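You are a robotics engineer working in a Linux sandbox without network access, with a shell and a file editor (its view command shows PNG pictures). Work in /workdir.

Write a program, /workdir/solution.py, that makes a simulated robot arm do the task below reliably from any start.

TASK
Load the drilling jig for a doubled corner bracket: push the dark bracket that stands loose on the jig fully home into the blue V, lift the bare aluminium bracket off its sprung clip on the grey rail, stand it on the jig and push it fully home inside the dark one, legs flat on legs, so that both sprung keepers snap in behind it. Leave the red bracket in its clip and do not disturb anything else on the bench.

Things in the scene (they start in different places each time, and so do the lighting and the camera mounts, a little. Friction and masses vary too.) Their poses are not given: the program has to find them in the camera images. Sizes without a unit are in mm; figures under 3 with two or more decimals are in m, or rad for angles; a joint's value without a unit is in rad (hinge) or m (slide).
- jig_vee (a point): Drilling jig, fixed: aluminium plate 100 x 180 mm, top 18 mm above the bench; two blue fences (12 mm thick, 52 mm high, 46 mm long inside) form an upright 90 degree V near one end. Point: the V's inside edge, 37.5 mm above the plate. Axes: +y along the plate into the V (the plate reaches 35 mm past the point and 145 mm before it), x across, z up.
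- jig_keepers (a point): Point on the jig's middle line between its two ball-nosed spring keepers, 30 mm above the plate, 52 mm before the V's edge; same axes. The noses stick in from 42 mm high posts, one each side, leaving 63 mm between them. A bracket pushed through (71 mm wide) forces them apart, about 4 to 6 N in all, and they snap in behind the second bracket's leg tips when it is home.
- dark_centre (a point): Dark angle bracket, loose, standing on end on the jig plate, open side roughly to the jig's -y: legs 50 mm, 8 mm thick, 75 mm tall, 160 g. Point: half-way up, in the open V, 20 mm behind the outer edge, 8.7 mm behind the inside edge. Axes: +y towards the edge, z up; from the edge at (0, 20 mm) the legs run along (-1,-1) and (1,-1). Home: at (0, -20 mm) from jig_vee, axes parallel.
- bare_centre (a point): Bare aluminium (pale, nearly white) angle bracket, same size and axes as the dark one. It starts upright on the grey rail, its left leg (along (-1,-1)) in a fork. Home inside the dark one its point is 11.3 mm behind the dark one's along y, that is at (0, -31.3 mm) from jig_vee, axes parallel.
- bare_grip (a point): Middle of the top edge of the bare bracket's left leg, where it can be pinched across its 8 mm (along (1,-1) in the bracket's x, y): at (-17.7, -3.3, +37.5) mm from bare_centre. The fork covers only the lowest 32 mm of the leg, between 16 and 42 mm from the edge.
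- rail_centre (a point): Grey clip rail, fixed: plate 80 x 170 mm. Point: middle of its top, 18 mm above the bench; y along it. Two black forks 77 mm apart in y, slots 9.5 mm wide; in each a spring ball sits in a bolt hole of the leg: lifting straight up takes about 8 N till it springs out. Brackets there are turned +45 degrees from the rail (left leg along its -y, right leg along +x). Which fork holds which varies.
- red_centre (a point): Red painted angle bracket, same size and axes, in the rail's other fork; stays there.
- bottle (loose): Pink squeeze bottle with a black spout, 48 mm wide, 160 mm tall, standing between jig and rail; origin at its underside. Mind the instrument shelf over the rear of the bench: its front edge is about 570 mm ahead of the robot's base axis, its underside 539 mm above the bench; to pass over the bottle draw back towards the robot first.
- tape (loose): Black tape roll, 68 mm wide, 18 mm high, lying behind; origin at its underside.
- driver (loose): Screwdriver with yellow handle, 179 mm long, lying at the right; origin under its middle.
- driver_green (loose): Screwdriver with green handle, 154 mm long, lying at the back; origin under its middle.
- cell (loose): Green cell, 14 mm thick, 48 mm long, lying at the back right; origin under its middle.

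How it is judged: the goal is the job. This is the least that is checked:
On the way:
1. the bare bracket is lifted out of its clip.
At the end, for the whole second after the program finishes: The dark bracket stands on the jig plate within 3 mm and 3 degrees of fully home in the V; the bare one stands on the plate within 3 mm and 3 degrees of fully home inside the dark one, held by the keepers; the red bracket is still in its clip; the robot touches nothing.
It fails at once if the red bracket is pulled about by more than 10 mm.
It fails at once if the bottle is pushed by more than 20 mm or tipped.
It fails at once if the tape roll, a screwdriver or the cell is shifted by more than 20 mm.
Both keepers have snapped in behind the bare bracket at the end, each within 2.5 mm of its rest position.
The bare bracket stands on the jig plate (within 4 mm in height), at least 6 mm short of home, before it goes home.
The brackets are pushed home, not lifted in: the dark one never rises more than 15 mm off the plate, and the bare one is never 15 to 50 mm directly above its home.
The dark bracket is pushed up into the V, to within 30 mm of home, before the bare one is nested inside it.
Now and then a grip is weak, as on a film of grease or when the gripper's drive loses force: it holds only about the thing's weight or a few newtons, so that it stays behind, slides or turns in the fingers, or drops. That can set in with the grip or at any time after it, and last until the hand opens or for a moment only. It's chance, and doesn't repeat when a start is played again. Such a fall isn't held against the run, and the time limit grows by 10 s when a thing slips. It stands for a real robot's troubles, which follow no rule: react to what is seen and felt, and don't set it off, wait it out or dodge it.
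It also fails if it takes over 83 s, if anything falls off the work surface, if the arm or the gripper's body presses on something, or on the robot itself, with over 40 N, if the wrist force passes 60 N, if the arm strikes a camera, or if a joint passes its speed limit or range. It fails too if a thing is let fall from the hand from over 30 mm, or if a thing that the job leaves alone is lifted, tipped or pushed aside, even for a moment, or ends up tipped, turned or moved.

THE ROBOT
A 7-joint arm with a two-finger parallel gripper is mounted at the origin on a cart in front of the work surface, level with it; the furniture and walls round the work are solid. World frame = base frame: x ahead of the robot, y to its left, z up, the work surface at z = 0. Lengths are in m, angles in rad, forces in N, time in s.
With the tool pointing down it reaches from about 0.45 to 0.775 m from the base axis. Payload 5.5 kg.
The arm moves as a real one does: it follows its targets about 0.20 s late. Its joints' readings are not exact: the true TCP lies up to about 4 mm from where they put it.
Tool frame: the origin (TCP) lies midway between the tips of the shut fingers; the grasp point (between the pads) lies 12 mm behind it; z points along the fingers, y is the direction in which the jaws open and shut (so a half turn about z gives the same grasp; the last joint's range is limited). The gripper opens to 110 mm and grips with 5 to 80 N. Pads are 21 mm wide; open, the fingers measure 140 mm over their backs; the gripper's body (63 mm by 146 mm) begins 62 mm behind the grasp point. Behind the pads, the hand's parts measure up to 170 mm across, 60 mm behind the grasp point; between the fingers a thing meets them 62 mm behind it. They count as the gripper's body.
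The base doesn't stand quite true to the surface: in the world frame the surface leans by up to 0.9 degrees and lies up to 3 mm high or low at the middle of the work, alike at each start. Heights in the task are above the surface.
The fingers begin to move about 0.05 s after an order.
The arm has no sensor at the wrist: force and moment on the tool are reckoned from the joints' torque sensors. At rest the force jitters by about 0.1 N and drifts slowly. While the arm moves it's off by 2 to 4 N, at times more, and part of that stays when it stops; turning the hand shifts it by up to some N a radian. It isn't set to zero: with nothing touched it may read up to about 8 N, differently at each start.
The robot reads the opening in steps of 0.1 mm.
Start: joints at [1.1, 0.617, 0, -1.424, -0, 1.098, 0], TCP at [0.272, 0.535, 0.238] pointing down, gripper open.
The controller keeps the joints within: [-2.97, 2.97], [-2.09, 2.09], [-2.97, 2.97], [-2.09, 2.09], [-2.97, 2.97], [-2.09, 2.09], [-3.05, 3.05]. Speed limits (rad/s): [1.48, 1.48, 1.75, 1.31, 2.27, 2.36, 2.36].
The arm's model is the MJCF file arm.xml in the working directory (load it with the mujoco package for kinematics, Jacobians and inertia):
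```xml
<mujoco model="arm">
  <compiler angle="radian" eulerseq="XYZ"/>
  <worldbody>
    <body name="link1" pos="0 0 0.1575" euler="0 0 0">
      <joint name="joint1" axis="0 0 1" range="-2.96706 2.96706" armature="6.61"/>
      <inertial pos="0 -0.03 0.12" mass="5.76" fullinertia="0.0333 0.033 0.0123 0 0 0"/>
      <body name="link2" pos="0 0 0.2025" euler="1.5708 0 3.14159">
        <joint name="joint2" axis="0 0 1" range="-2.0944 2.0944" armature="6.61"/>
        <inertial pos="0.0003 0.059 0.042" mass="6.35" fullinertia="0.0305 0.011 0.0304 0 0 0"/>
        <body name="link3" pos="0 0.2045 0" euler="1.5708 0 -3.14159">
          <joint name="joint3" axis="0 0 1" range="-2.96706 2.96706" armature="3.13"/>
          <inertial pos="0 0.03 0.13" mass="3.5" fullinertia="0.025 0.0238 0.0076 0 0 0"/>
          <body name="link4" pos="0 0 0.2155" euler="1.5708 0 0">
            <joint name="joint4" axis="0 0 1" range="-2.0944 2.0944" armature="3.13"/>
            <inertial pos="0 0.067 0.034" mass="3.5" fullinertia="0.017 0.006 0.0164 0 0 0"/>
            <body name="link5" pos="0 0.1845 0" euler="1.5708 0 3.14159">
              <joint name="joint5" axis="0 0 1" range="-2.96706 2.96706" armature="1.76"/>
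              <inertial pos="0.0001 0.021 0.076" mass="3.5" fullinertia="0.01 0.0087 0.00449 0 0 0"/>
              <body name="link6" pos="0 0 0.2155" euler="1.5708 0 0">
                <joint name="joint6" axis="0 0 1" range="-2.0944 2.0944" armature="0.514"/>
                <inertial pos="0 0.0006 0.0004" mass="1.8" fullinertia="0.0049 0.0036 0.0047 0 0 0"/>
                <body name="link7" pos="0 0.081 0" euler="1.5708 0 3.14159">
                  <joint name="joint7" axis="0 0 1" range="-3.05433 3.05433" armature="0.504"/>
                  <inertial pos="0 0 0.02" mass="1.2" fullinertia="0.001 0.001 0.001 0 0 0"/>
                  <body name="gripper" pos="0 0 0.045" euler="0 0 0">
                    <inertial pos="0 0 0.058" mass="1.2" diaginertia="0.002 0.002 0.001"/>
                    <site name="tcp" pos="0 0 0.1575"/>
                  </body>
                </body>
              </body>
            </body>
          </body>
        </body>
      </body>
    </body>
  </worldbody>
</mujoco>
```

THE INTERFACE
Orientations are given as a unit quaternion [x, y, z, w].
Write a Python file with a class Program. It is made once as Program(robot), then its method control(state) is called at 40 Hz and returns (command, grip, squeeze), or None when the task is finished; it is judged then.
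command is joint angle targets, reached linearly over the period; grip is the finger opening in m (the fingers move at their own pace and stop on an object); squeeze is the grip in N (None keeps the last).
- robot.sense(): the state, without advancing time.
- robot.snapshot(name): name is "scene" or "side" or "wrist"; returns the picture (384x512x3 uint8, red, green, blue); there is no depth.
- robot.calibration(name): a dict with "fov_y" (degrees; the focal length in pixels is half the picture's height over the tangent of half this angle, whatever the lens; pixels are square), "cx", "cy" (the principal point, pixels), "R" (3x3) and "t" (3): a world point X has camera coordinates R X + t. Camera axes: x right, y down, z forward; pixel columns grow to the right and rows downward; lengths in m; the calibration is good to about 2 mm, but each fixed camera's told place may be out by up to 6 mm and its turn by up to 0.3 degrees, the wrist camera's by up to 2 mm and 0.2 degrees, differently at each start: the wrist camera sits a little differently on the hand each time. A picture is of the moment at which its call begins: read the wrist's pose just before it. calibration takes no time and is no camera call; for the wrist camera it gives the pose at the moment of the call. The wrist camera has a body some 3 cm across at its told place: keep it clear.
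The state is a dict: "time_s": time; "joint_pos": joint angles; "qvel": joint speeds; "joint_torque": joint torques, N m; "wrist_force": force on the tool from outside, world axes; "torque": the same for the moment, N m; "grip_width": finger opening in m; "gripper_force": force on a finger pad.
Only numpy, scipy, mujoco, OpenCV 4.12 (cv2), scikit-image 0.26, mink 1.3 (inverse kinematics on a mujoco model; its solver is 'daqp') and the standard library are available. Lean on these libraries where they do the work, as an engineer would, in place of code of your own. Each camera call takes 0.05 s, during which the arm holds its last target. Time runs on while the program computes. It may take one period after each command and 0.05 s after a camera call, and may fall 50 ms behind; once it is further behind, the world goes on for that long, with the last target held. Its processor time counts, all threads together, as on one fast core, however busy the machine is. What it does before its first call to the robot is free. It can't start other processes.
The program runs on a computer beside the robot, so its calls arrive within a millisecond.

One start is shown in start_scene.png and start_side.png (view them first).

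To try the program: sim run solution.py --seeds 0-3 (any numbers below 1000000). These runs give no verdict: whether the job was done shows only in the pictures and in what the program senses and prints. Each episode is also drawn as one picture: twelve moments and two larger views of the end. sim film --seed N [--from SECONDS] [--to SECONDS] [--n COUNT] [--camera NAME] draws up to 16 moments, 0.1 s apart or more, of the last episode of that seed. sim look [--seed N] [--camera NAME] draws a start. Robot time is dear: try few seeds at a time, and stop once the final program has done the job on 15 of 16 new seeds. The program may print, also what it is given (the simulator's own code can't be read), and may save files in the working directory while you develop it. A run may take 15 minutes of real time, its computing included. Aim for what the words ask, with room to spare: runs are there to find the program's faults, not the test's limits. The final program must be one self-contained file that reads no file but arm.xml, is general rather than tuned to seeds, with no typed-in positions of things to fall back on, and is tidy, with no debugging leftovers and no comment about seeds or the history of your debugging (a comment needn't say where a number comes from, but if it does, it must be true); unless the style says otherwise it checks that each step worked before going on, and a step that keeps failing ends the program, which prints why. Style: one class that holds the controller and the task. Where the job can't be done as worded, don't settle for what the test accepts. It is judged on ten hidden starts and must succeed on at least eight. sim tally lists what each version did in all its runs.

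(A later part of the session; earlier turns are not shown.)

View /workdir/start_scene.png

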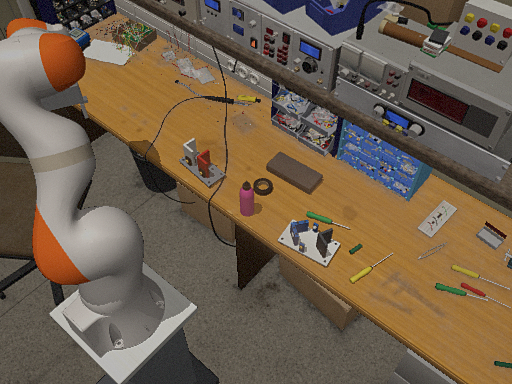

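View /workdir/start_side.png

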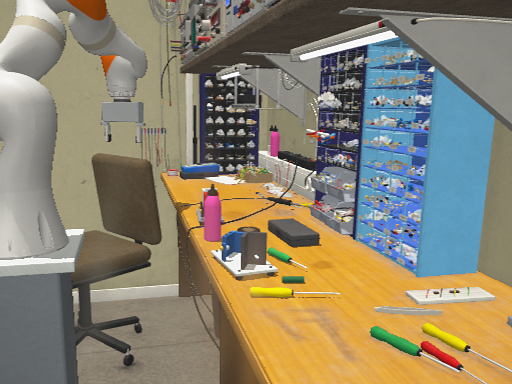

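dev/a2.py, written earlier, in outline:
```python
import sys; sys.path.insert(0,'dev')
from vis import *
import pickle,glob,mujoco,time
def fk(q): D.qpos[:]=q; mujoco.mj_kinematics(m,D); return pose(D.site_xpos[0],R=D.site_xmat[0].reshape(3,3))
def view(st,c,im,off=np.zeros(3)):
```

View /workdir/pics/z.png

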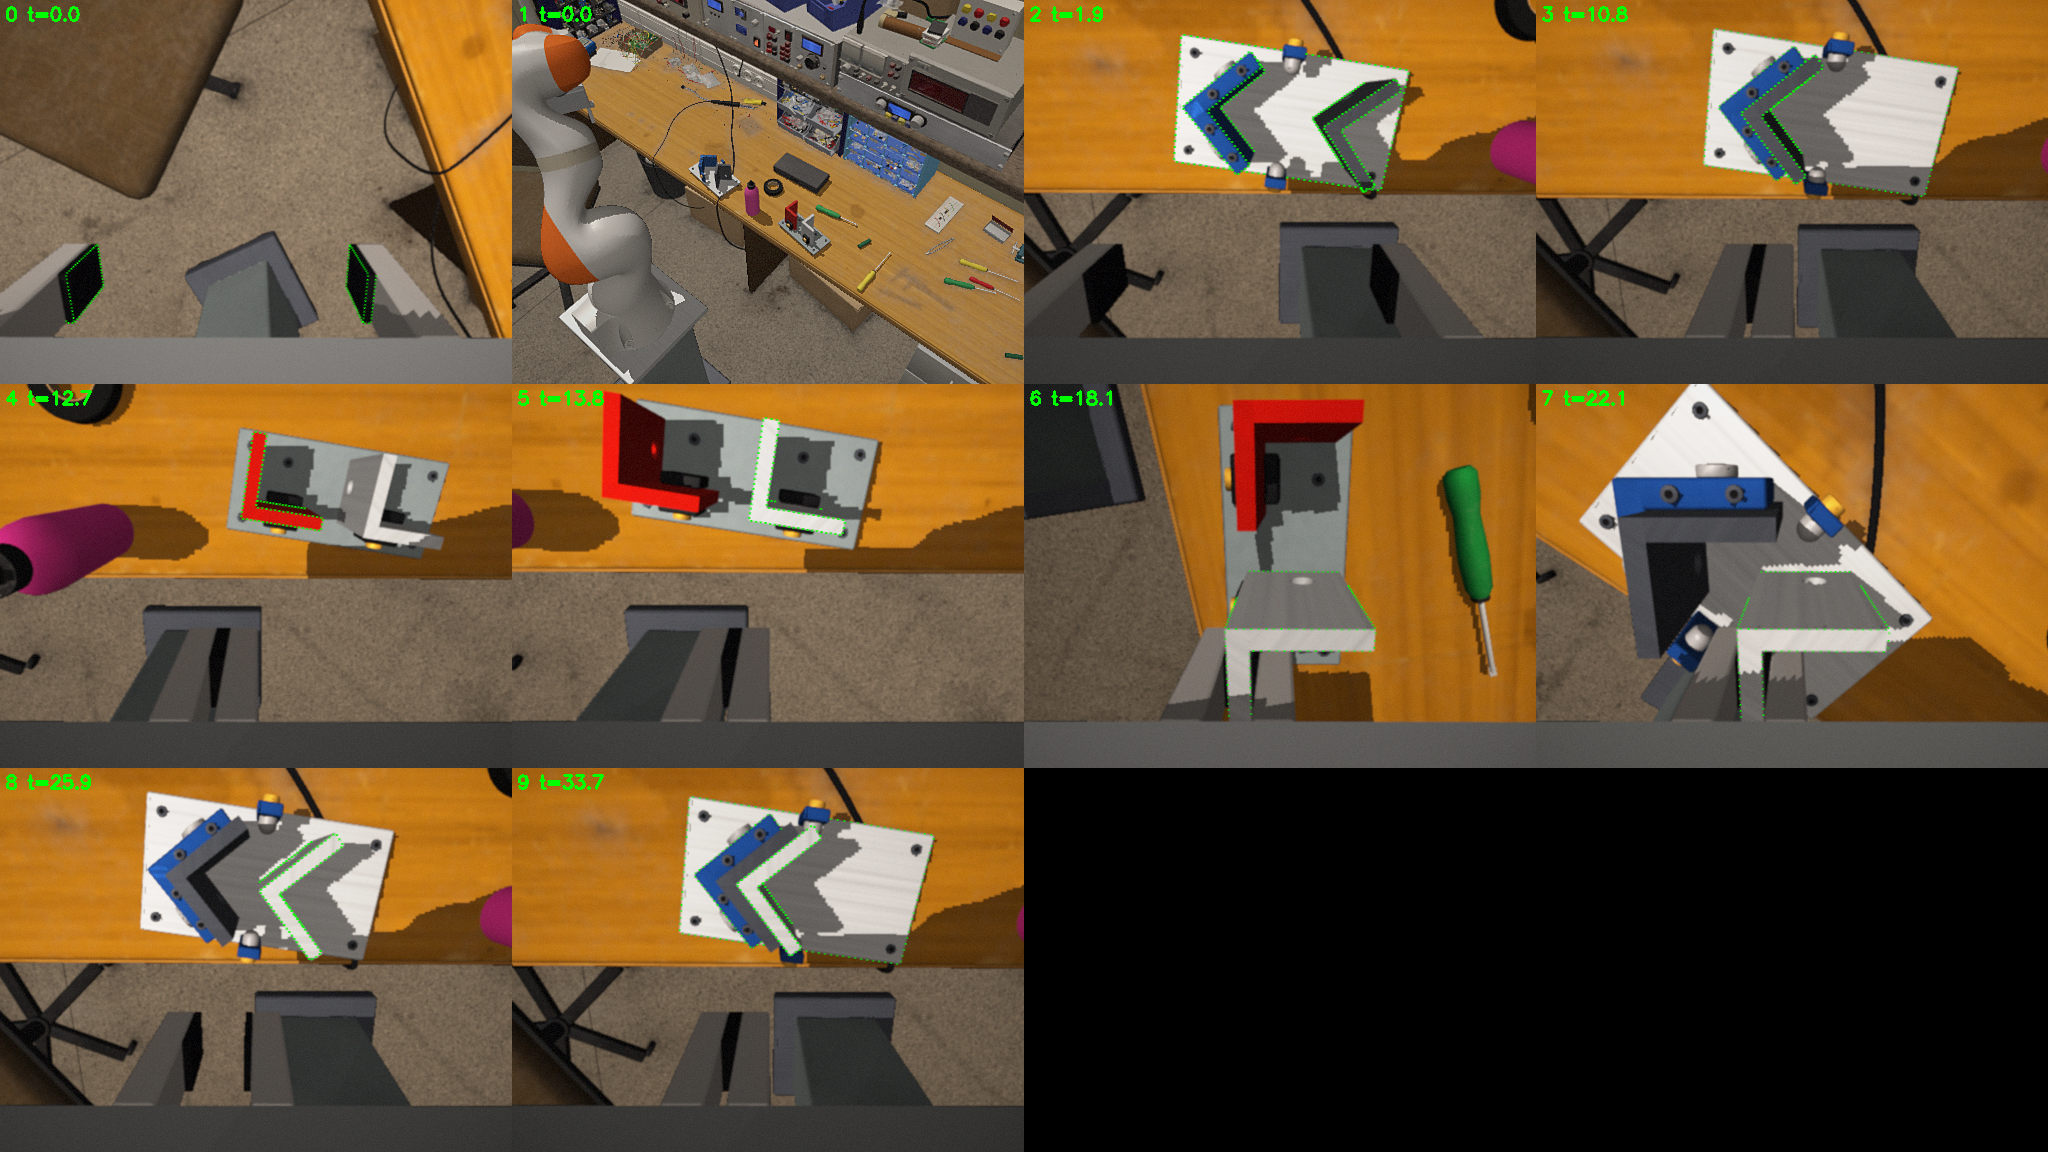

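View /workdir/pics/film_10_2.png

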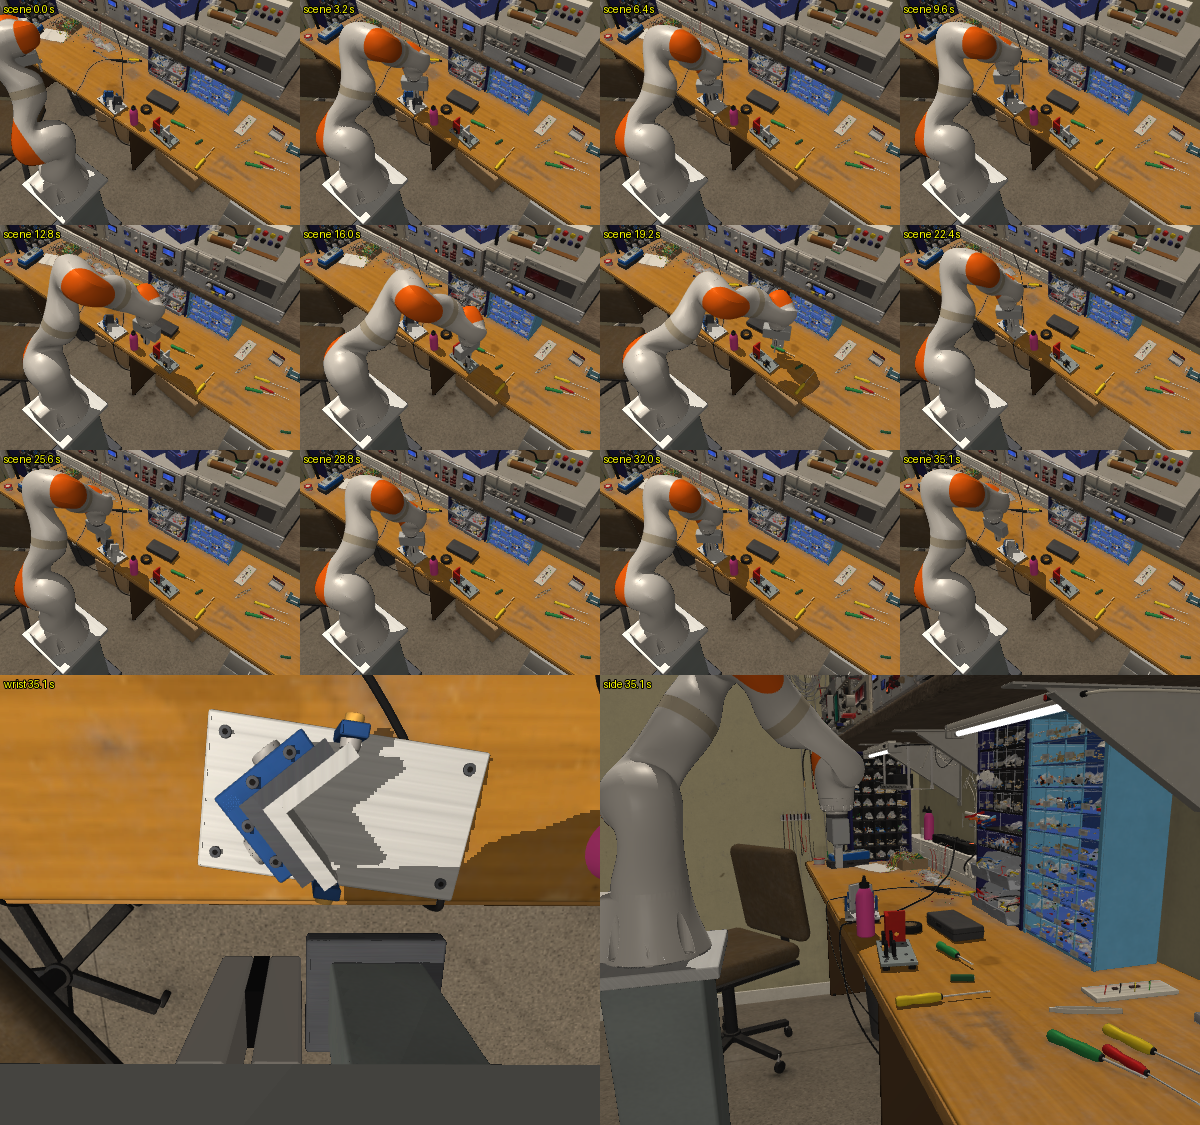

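```bash
cd /workdir; cat > dev/a3.py <<'E'
import sys; sys.argv=sys.argv[:1]; sys.path.insert(0,'dev')
from a2 import *
# straightness of the bench edge / palm edge
d=pickle.load(open(sorted(glob.glob('data/p1_*'))[0],'rb')); P={t:(st,c,im) for t,n,st,c,im in d['pics'] if n=='wrist'}
for t,a,b in [('rail2',(20,16),(170,160)),('rail3',(5,155),(505,157)),('rail3',(5,336.5),(505,336.5)),('start',(5,336.5),(505,336.5)),('start',(367,5),(488,330))]:
    v=view(*P[t]); a=np.array(a,float); b=np.array(b,float); u=np.linspace(0,1,200); uv=a+(b-a)*u[:,None]; n=np.tile(((b-a)[::-1]*[1,-1]/np.linalg.norm(b-a)),(200,1))
    s,w=edges(v,uv,n,4); r=least_squares(lambda c:(np.polyval(c,2*u-1)-s)*w,[0,0,0],loss='cauchy',f_scale=.2); print(t,r.x,np.median(abs(r.fun)))
# bundle
for fi,f in enumerate(sorted(glob.glob('data/p1_*'))):
    d=pickle.load(open(f,'rb')); P={t:(st,c,im) for t,n,st,c,im in d['pics'] if n=='wrist'}
    blue=[[.535,-.227],[.546,.22]][fi]; red=[[.548,.345],[.545,-.155]][fi]
    off=eye(view(*P['start']),26)[0][:3,3]; M=[]; T0={}
    for t in P:
        v=view(*P[t],off)
        if t[:3]=='jig':
            c=search(v,JIG,pose([blue[0],blue[1]+.015,.018],-.75*np.pi),.025,24); J,q=refine([v],JIG,c[0][1])
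            c=search(v,BRACKET,J@pose([.06,.06,0]),.03,30,placed(JIG,J)); B,q=refine([v],BRACKET,c[0][1],placed(JIG,J))
            L=[(0,JIG,J,placed(BRACKET,B)),(1,BRACKET,B,placed(JIG,J))]
        elif t[:3]=='rai':
            c=search(v,BRACKET,pose([red[0]-.015,red[1]+.015,.018],-.5*np.pi),.025,24); J,q=refine([v],BRACKET,c[0][1]); L=[(2,BRACKET,J,[])]
        else: continue
        for k,s,T,o in L:
            T0.setdefault(k,T); Pp,uv,n=outline(v,s,T,o); dd,w=edges(v,uv,n,2)
            g=lambda x:cv2.remap(v['imf'],x.astype(np.float32)[None],None,1)[0].mean(1)
            p=uv+dd[:,None]*n; sg=np.tanh((g(p+2*n)-g(p-2*n))/60)
            M.append((k,v,Pp,n,(uv*n).sum(1)+dd,w,sg))
    def res(x,mask):
        x=x.copy(); x[18:]*=mask; out=[]
        for k,v,Pp,n,dd,w,sg in M:
            T=T0[k]@pose(x[6*k:6*k+3]*MM,R=Rotation.from_rotvec(np.radians(x[6*k+3:6*k+6])).as_matrix())
            Y=apply(pose(x[18:21]*MM,R=Rotation.from_rotvec(np.radians(x[21:24])).as_matrix())@v['E']@T,Pp); u=Y[:,:2]/Y[:,2:]
            u=u*(1+x[24]/100+x[25]/100*(u**2).sum(1,keepdims=True))*v['f']+v['c']
            out.append(((u*n).sum(1)-dd+x[26]*sg)*w)
        return np.concatenate(out+[x[18:21]*.3,x[21:24]*3])
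    for mask in ([1]*6+[0,0,0],[1]*6+[1,0,0],[1]*6+[0,1,0],[1]*6+[0,0,1],[1]*9):
        r=least_squares(res,np.zeros(27),args=(np.array(mask),),loss='cauchy',f_scale=.3); print('%.1f'%r.cost,r.x[18:],[round(T0[k][2,3]/MM+r.x[6*k+2],1) for k in range(3)])
E
python dev/a3.py
```

```text
rail2 [-160.57   36.27    4.61] 0.0
rail3 [ 0.12  0.89 -0.38] 0.06664931414176448
rail3 [0.8  0.36 0.05] 0.044338350436086485
start [0.31 0.56 0.28] 0.05200958822611445
start [ 0.11 -0.16 -0.86] 0.10936547668818791
42.3 [-0.01 -0.06 -0.02 -0.05 -0.04 -0.07  0.    0.    0.  ] [np.float64(18.8), np.float64(19.8), np.float64(22.5)]
42.0 [-0.04 -0.25 -0.07 -0.05 -0.03 -0.08 -0.32  0.    0.  ] [np.float64(19.6), np.float64(20.5), np.float64(23.3)]
41.9 [ 0.05  0.03  0.01 -0.02 -0.06 -0.06  0.   -0.69  0.  ] [np.float64(19.1), np.float64(20.0), np.float64(22.7)]
42.0 [-0.01 -0.04 -0.01 -0.05 -0.04 -0.06 -0.    0.   -0.05] [np.float64(18.7), np.float64(19.8), np.float64(22.6)]
41.2 [ 0.01 -0.16 -0.05 -0.01 -0.04 -0.05 -0.36 -0.62 -0.07] [np.float64(19.9), np.float64(20.9), np.float64(23.6)]
51.7 [ 0.   -0.2  -0.06 -0.04  0.03  0.1   3.62  3.    3.19] [np.float64(21.0), np.float64(21.6), np.float64(20.0)]
51.6 [ 0.03 -0.08 -0.02 -0.05  0.02  0.1   0.21  3.43  3.65] [np.float64(20.4), np.float64(21.1), np.float64(19.5)]
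51.4 [ 0.03 -0.16 -0.05 -0.02  0.02  0.11 10.48 -0.57 -3.98] [np.float64(21.3), np.float64(21.8), np.float64(20.2)]
49.9 [  0.02  -0.22  -0.06  -0.04   0.02   0.09 -28.22  -4.58  -0.12] [np.float64(20.9), np.float64(21.8), np.float64(20.3)]
49.3 [ 0.04 -0.2  -0.06 -0.01  0.01  0.09 -0.02 -0.87 -0.14] [np.float64(21.4), np.float64(22.2), np.float64(20.7)]
```

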